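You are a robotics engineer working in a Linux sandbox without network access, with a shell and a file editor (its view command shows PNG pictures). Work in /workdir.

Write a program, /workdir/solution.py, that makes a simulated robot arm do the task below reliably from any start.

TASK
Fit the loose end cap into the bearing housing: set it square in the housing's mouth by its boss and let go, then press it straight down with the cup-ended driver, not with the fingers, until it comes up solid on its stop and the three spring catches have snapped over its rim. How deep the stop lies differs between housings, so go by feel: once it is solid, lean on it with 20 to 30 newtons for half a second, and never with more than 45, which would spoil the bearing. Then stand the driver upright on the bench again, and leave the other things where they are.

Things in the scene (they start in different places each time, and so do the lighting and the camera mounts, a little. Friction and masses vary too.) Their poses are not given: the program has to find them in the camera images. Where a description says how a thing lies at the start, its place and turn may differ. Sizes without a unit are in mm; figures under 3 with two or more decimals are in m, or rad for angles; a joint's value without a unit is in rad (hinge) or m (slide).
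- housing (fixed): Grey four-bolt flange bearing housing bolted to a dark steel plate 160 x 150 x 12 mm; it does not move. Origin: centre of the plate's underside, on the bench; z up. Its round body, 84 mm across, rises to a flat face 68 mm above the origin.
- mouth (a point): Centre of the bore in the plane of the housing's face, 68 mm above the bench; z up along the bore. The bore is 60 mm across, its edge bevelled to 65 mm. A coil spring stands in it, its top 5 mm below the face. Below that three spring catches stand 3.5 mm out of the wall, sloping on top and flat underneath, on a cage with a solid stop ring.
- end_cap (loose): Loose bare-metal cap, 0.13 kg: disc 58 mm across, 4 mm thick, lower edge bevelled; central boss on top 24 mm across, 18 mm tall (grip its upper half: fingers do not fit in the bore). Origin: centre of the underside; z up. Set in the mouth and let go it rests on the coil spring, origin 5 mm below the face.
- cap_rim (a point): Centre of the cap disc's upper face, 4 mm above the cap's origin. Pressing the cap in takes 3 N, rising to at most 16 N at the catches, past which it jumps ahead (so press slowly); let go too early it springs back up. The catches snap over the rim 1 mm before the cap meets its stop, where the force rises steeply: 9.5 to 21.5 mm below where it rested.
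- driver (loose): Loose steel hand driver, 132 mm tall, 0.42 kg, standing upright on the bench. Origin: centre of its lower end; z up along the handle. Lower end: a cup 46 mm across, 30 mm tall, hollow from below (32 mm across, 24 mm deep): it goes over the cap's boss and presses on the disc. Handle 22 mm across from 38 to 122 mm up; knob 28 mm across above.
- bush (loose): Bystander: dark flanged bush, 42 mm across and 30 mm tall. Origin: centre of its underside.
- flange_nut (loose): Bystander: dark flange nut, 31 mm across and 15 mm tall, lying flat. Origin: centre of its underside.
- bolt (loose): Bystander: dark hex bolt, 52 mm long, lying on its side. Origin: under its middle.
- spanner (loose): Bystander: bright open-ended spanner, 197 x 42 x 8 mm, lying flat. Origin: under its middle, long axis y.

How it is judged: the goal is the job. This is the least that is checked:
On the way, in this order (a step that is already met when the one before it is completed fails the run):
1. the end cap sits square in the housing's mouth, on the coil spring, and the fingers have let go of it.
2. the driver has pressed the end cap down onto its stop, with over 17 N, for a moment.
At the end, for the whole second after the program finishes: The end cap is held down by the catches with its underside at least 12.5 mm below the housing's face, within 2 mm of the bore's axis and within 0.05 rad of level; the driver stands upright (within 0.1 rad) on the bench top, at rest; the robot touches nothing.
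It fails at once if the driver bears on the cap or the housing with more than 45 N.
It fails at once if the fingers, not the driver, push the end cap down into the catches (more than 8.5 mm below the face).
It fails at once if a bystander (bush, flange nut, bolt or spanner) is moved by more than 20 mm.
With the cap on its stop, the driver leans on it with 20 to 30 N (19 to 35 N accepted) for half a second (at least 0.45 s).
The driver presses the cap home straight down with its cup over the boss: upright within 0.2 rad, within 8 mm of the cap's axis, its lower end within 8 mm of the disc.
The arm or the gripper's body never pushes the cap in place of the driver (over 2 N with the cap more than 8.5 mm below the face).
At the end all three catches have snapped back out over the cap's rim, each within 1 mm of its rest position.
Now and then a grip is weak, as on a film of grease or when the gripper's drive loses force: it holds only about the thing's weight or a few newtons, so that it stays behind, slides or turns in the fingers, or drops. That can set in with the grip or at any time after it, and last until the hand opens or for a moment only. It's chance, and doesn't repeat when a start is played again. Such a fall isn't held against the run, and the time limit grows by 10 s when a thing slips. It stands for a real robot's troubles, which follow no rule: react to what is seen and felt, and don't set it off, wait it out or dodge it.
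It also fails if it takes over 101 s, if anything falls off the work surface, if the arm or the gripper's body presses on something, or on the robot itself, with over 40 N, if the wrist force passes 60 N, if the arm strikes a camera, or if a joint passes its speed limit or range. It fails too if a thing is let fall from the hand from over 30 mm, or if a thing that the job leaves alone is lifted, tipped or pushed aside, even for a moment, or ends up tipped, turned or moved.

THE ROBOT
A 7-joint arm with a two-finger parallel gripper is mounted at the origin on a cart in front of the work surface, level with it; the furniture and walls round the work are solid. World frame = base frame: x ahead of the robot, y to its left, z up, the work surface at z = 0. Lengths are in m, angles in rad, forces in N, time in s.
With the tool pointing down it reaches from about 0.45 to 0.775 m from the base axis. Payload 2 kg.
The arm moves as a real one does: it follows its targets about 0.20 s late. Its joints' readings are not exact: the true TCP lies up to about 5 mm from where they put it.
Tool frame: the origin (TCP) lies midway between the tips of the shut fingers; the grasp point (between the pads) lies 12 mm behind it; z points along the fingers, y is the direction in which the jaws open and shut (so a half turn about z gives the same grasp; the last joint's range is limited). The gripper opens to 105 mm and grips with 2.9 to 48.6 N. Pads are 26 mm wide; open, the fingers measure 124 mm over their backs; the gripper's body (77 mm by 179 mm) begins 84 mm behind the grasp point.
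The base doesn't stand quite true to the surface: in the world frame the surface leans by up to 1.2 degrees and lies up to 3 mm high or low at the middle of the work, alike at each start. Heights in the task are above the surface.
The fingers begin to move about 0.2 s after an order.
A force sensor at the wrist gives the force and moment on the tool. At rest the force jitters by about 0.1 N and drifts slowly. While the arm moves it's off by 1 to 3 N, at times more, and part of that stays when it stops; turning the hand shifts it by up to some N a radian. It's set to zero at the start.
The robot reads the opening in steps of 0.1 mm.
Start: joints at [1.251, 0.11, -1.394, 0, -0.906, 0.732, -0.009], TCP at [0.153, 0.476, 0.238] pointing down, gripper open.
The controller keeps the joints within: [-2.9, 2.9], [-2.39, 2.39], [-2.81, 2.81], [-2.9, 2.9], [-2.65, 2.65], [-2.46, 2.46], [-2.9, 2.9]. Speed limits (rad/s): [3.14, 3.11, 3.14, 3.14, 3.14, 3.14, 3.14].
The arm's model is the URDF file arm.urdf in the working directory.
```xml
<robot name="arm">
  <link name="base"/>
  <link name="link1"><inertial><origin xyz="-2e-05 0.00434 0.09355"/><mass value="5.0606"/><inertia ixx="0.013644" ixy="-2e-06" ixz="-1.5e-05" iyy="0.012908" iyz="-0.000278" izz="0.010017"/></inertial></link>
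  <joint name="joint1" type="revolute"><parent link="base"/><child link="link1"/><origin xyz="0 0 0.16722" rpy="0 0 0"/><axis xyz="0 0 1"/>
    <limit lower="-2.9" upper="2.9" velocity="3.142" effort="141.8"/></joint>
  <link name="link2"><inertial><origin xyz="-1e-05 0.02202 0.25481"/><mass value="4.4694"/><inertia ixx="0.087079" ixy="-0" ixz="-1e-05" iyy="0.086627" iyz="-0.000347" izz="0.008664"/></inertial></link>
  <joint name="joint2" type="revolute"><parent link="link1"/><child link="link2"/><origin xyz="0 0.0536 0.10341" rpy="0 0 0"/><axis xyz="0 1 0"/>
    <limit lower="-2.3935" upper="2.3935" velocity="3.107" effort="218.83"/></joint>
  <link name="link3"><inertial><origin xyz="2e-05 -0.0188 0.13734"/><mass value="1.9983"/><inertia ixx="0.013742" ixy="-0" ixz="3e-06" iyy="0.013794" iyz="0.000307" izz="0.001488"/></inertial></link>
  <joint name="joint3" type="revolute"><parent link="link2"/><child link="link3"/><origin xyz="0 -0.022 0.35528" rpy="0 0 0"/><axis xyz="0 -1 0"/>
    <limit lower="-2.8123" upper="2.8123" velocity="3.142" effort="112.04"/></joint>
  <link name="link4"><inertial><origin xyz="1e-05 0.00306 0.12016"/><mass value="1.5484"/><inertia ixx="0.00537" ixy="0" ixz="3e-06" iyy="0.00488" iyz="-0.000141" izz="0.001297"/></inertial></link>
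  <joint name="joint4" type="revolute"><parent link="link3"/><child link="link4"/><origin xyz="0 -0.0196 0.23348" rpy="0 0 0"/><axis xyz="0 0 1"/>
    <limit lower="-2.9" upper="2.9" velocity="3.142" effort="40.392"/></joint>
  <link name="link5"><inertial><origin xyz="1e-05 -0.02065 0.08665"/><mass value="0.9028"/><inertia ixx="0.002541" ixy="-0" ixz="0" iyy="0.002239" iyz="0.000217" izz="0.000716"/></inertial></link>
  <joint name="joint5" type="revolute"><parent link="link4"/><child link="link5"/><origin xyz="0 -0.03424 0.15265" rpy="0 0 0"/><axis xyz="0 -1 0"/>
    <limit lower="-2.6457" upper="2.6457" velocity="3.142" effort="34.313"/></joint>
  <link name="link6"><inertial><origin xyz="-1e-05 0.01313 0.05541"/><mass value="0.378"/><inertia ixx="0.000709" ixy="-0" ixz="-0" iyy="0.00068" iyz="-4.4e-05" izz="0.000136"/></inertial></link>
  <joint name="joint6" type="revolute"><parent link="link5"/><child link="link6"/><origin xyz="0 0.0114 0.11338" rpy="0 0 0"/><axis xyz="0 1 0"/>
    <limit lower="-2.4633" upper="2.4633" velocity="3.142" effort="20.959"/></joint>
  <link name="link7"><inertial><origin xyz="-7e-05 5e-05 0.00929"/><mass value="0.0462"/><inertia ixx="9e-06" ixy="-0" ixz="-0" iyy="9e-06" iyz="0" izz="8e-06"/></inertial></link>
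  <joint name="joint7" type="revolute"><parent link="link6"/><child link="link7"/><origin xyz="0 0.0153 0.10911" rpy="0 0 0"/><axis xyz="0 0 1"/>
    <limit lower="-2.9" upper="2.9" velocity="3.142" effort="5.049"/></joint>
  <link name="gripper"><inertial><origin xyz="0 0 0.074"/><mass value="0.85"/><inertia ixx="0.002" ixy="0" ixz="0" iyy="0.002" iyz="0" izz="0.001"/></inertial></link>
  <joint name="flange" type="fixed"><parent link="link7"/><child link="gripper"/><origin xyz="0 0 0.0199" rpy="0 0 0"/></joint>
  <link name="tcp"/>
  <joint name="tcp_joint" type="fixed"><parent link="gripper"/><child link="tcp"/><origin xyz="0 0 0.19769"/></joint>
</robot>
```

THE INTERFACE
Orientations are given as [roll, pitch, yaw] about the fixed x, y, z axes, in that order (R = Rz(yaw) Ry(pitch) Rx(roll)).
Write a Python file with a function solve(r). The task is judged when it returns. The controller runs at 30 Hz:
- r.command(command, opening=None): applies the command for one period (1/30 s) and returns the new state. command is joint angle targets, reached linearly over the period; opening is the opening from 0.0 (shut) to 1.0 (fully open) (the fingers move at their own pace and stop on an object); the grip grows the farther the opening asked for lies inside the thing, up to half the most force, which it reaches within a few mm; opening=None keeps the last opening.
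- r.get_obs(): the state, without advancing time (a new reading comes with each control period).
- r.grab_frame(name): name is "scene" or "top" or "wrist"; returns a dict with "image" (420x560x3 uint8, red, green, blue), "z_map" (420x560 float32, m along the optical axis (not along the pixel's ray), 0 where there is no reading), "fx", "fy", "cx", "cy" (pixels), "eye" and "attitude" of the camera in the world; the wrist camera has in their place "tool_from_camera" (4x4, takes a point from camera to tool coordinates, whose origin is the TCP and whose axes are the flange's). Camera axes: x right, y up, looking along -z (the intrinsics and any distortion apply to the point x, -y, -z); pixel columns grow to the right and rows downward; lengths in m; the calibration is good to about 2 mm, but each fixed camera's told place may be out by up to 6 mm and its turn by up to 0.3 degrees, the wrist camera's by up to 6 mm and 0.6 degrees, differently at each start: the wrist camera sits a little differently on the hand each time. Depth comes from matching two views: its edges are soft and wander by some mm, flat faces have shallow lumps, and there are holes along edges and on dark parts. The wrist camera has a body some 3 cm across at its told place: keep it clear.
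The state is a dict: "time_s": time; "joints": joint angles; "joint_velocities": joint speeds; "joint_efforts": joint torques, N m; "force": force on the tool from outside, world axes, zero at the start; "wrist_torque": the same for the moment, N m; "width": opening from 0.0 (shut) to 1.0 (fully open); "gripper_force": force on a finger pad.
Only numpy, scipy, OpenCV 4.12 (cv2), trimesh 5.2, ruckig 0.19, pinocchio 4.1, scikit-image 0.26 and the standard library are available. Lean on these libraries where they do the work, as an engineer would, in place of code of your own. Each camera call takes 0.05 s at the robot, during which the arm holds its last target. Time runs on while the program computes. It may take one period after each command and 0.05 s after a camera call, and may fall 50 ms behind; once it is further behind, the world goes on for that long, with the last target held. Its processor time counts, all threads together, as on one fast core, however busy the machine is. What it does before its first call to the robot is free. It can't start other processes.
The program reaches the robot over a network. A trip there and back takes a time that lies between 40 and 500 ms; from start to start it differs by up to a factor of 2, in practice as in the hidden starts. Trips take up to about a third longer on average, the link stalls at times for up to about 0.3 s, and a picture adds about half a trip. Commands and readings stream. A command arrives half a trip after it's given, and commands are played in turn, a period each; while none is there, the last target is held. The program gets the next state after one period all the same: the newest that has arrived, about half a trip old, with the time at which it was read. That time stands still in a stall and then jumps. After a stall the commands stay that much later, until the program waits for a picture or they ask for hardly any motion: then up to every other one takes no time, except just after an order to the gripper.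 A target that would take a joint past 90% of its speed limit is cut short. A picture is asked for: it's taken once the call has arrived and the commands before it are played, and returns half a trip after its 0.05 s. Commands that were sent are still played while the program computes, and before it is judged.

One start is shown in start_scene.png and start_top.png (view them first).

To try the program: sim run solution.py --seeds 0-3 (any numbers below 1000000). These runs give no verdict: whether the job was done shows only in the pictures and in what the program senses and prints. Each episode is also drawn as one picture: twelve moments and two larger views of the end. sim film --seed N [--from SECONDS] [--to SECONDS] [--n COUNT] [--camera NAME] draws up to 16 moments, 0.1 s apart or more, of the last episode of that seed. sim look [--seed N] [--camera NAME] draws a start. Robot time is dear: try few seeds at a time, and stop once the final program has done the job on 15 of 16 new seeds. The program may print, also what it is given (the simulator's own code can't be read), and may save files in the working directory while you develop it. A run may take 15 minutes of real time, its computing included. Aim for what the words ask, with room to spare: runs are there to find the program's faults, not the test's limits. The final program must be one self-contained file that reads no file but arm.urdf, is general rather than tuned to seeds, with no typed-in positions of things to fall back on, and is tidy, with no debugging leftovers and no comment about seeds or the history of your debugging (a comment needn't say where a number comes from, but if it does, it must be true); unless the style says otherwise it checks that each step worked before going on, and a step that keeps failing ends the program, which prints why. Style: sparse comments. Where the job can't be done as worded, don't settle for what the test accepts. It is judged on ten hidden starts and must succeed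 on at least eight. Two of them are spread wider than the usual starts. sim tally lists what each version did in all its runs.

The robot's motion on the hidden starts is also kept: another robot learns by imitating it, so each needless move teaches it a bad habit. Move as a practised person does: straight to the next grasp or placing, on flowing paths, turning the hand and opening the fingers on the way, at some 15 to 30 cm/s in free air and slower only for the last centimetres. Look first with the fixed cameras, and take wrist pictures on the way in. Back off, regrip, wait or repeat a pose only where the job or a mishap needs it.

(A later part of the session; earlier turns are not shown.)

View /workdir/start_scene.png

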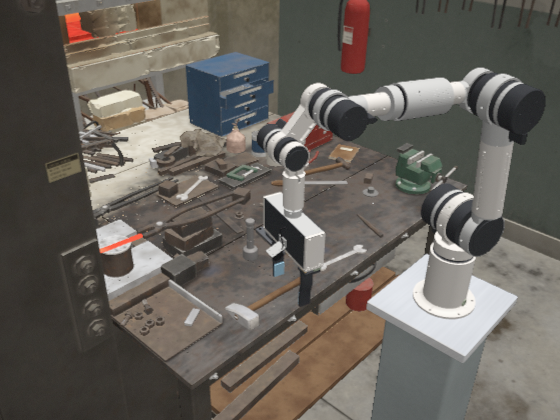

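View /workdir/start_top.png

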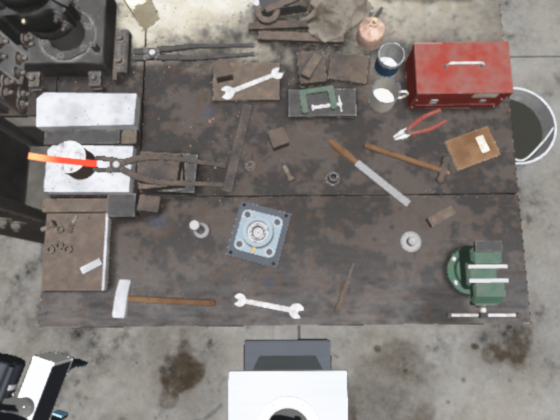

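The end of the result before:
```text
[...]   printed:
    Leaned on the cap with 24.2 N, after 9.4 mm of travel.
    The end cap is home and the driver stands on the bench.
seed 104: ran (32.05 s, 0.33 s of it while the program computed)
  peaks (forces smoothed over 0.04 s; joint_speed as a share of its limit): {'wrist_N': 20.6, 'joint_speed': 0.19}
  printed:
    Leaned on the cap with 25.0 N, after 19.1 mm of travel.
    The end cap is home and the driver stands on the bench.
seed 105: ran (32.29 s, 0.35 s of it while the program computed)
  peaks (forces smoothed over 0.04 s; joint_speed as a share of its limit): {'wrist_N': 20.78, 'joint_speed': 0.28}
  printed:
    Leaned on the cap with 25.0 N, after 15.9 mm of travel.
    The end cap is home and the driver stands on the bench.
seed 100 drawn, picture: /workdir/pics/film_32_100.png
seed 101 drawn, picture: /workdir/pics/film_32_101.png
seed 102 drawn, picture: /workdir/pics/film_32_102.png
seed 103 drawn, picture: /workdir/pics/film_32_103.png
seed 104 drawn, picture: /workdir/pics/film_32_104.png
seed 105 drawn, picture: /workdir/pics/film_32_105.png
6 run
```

```bash
cd /workdir; sim run solution.py --seeds 106-115 | grep -v -e drawn -e printed; python - <<'E'
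import cv2,glob,numpy as np
T=[]
for s in range(100,116):
    im=cv2.imread(sorted(glob.glob(f'/workdir/pics/film_*_{s}.png'))[-1]);e=im[675:]
    t=np.hstack([cv2.resize(e[:,:600],(300,225),interpolation=cv2.INTER_AREA),cv2.resize(e[150:345,740:1080],(392,225))]);cv2.putText(t,str(s),(5,215),0,.7,(0,255,255),2);T.append(t)
T+=[T[0]*0]*2
cv2.imwrite('/workdir/m.png',np.vstack([np.hstack(T[i:i+3]) for i in range(0,18,3)]))
E
```

View /workdir/m.png

```text
seed 106: ran (28.99 s, 0.34 s of it while the program computed)
  peaks (forces smoothed over 0.04 s; joint_speed as a share of its limit): {'wrist_N': 19.36, 'joint_speed': 0.21}
    Leaned on the cap with 24.3 N, after 10.9 mm of travel.
    The end cap is home and the driver stands on the bench.
seed 107: ran (30.32 s, 0.23 s of it while the program computed)
  peaks (forces smoothed over 0.04 s; joint_speed as a share of its limit): {'wrist_N': 20.95, 'joint_speed': 0.24}
    Leaned on the cap with 24.7 N, after 15.7 mm of travel.
    The end cap is home and the driver stands on the bench.
seed 108: ran (28.92 s, 0.3 s of it while the program computed)
  peaks (forces smoothed over 0.04 s; joint_speed as a share of its limit): {'wrist_N': 21.29, 'joint_speed': 0.23}
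    Leaned on the cap with 24.9 N, after 12.6 mm of travel.
    The end cap is home and the driver stands on the bench.
seed 109: ran (31.56 s, 0.27 s of it while the program computed)
  peaks (forces smoothed over 0.04 s; joint_speed as a share of its limit): {'wrist_N': 22.45, 'joint_speed': 0.23}
    Leaned on the cap with 25.4 N, after 18.2 mm of travel.
    The end cap is home and the driver stands on the bench.
seed 110: ran (32.97 s, 0.32 s of it while the program computed)
  peaks (forces smoothed over 0.04 s; joint_speed as a share of its limit): {'wrist_N': 21.42, 'joint_speed': 0.19}
    Leaned on the cap with 24.6 N, after 20.6 mm of travel.
    The end cap is home and the driver stands on the bench.
seed 111: ran (30.4 s, 0.27 s of it while the program computed)
  peaks (forces smoothed over 0.04 s; joint_speed as a share of its limit): {'wrist_N': 23.13, 'joint_speed': 0.18}
    Leaned on the cap with 26.4 N, after 14.3 mm of travel.
    The end cap is home and the driver stands on the bench.
seed 112: ran (30.43 s, 0.32 s of it while the program computed)
  peaks (forces smoothed over 0.04 s; joint_speed as a share of its limit): {'wrist_N': 20.72, 'joint_speed': 0.19}
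    Leaned on the cap with 24.6 N, after 15.9 mm of travel.
    The end cap is home and the driver stands on the bench.
seed 113: ran (32.92 s, 0.06 s of it while the program computed)
  peaks (forces smoothed over 0.04 s; joint_speed as a share of its limit): {'wrist_N': 21.39, 'joint_speed': 0.23}
    Leaned on the cap with 24.7 N, after 20.9 mm of travel.
    The end cap is home and the driver stands on the bench.
seed 114: ran (32.42 s, 0.3 s of it while the program computed)
  peaks (forces smoothed over 0.04 s; joint_speed as a share of its limit): {'wrist_N': 20.92, 'joint_speed': 0.17}
    Leaned on the cap with 24.2 N, after 18.6 mm of travel.
    The end cap is home and the driver stands on the bench.
seed 115: ran (37.91 s, 0.13 s of it while the program computed)
  peaks (forces smoothed over 0.04 s; joint_speed as a share of its limit): {'wrist_N': 21.49, 'joint_speed': 0.32}
    The end cap slipped out of the fingers.
    Leaned on the cap with 25.4 N, after 19.7 mm of travel.
    The end cap is home and the driver stands on the bench.
10 run
```

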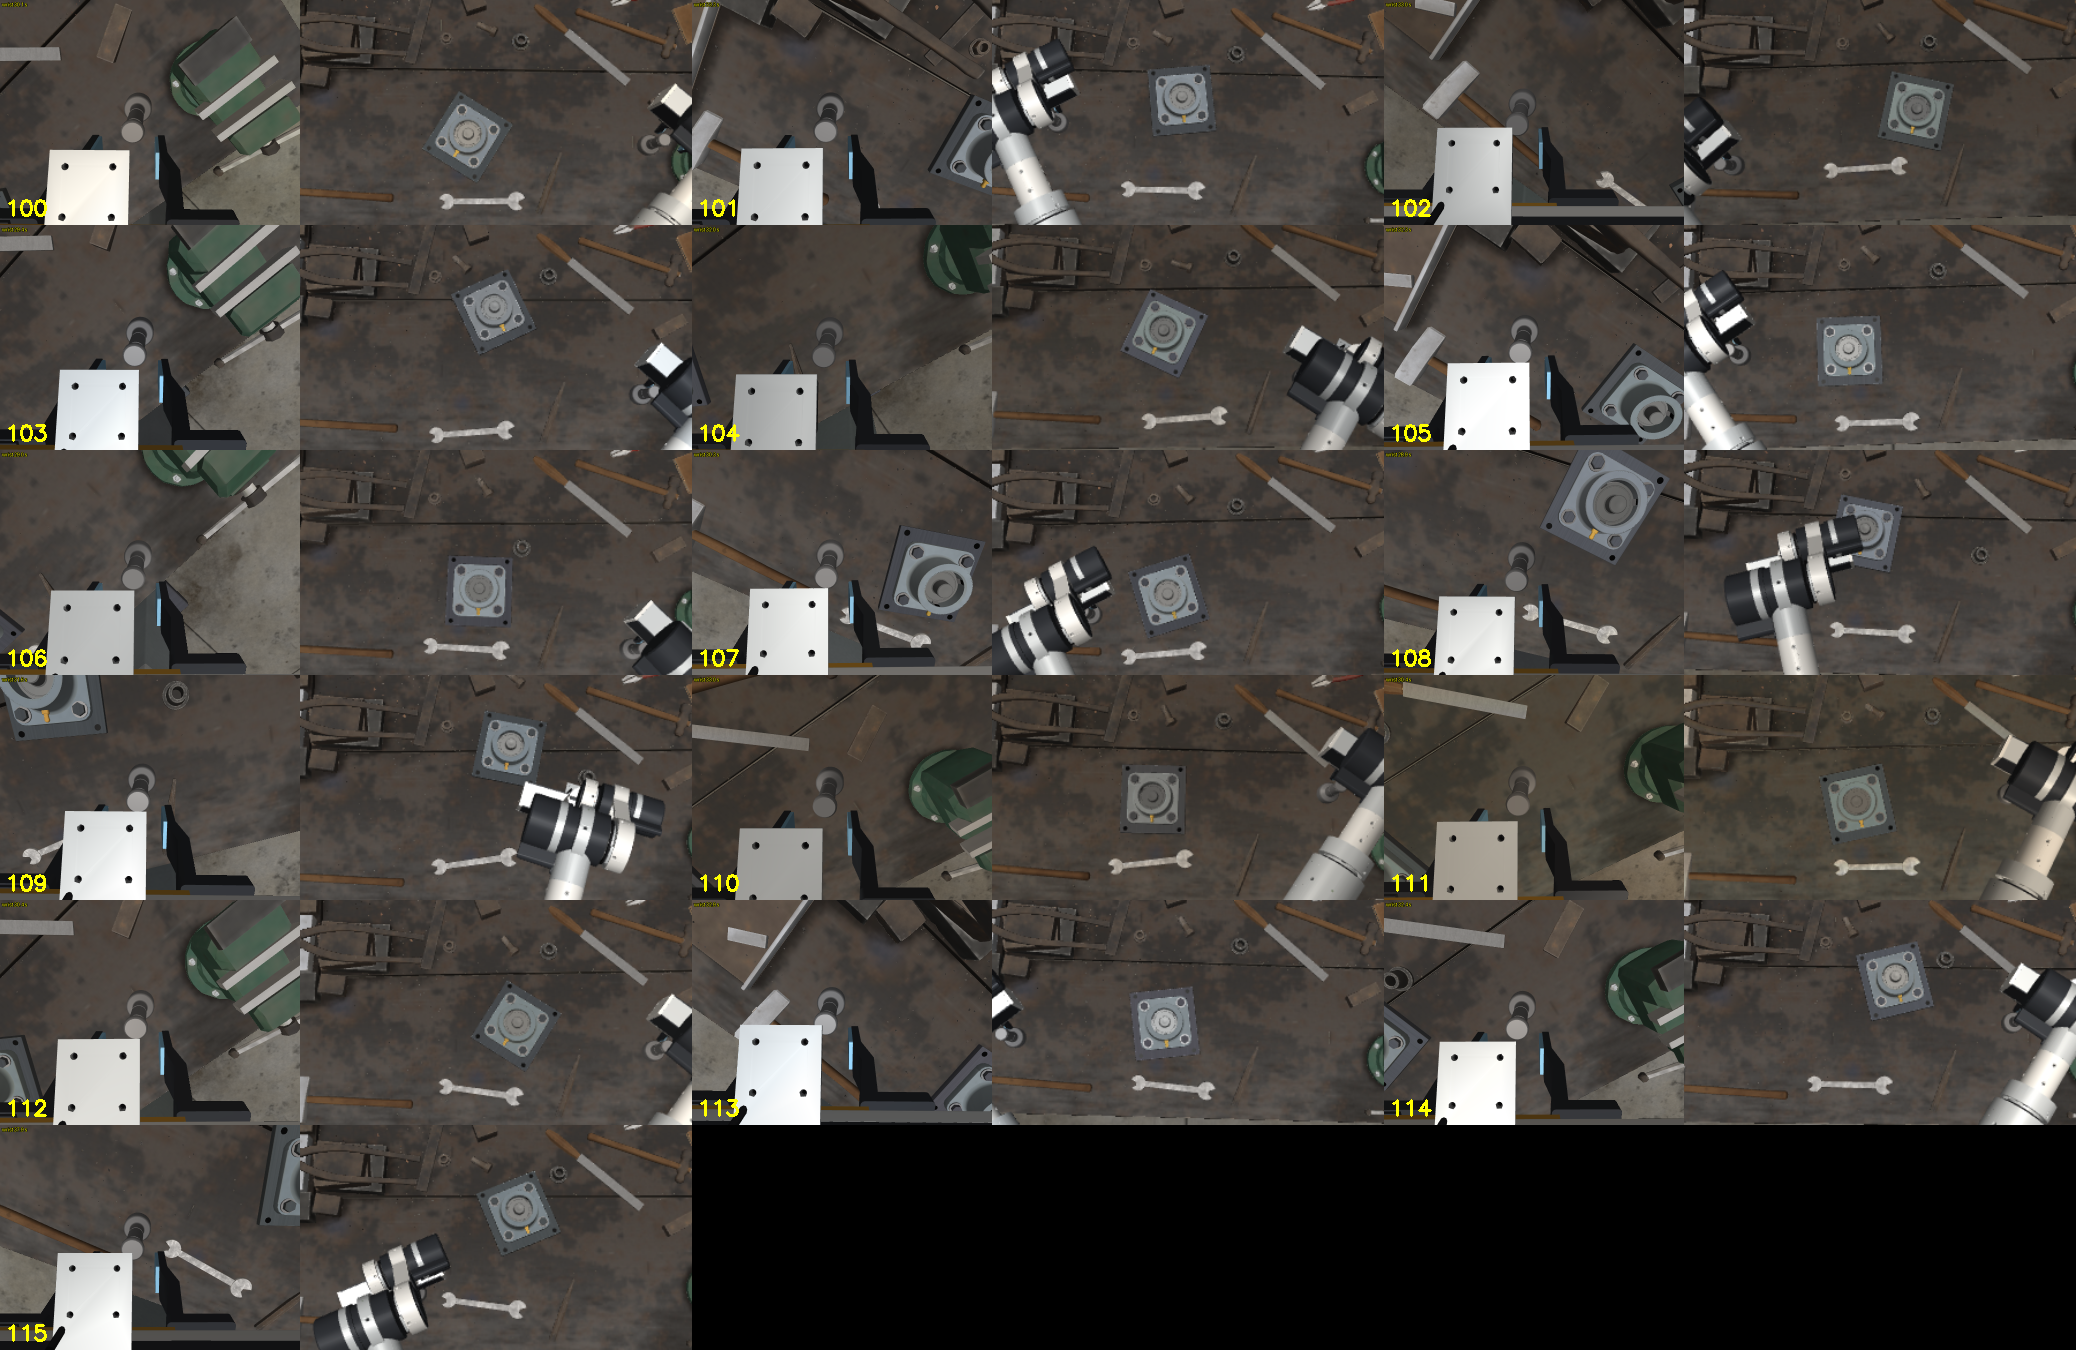

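```bash
cd /workdir; sim film --seed 115 --from 4 --to 13 --n 12 --camera wrist; sim tally solution.py; grep -n -i -e dbg -e seed solution.py; cp $(ls -t pics/part_*115.png | head -1) m.png
```

View /workdir/m.png

```text
picture: /workdir/pics/part_1_115.png
version 1, probe.py: 3 runs, on seeds 1-3; peak wrist force 0 N, highest fall 0 mm, largest shift of a thing to be left alone 0 mm
version 2, dev.py: 2 runs, on seeds 4-5; peak wrist force 1 N, highest fall 0 mm, largest shift of a thing to be left alone 0 mm
version 3, dev.py: 1 runs, on seeds 6; peak wrist force 21 N, highest fall 0 mm, largest shift of a thing to be left alone 0 mm
version 4, dev.py: 3 runs, on seeds 1-3; peak wrist force 21 N, highest fall 0 mm, largest shift of a thing to be left alone 0 mm
version 5, dev.py: 8 runs, on seeds 10-17; peak wrist force 21 N, highest fall 0 mm, largest shift of a thing to be left alone 0 mm
version 6, dev.py: 5 runs, on seeds 11-12,14-16; peak wrist force 21 N, highest fall 59 mm, largest shift of a thing to be left alone 0 mm
version 7, dev.py: 4 runs, on seeds 10,13,15,17; peak wrist force 23 N, highest fall 55 mm, largest shift of a thing to be left alone 0 mm
version 8, solution.py as it stands: 16 runs, on seeds 100-115; peak wrist force 23 N, highest fall 0 mm, largest shift of a thing to be left alone 0 mm
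```

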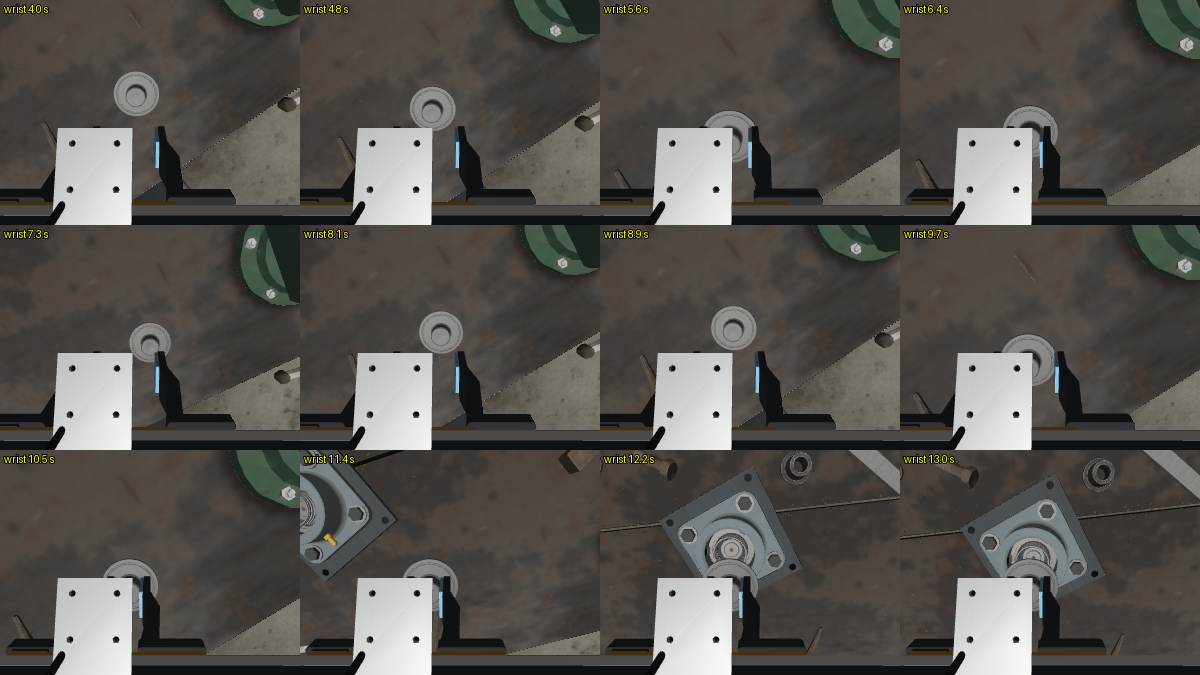

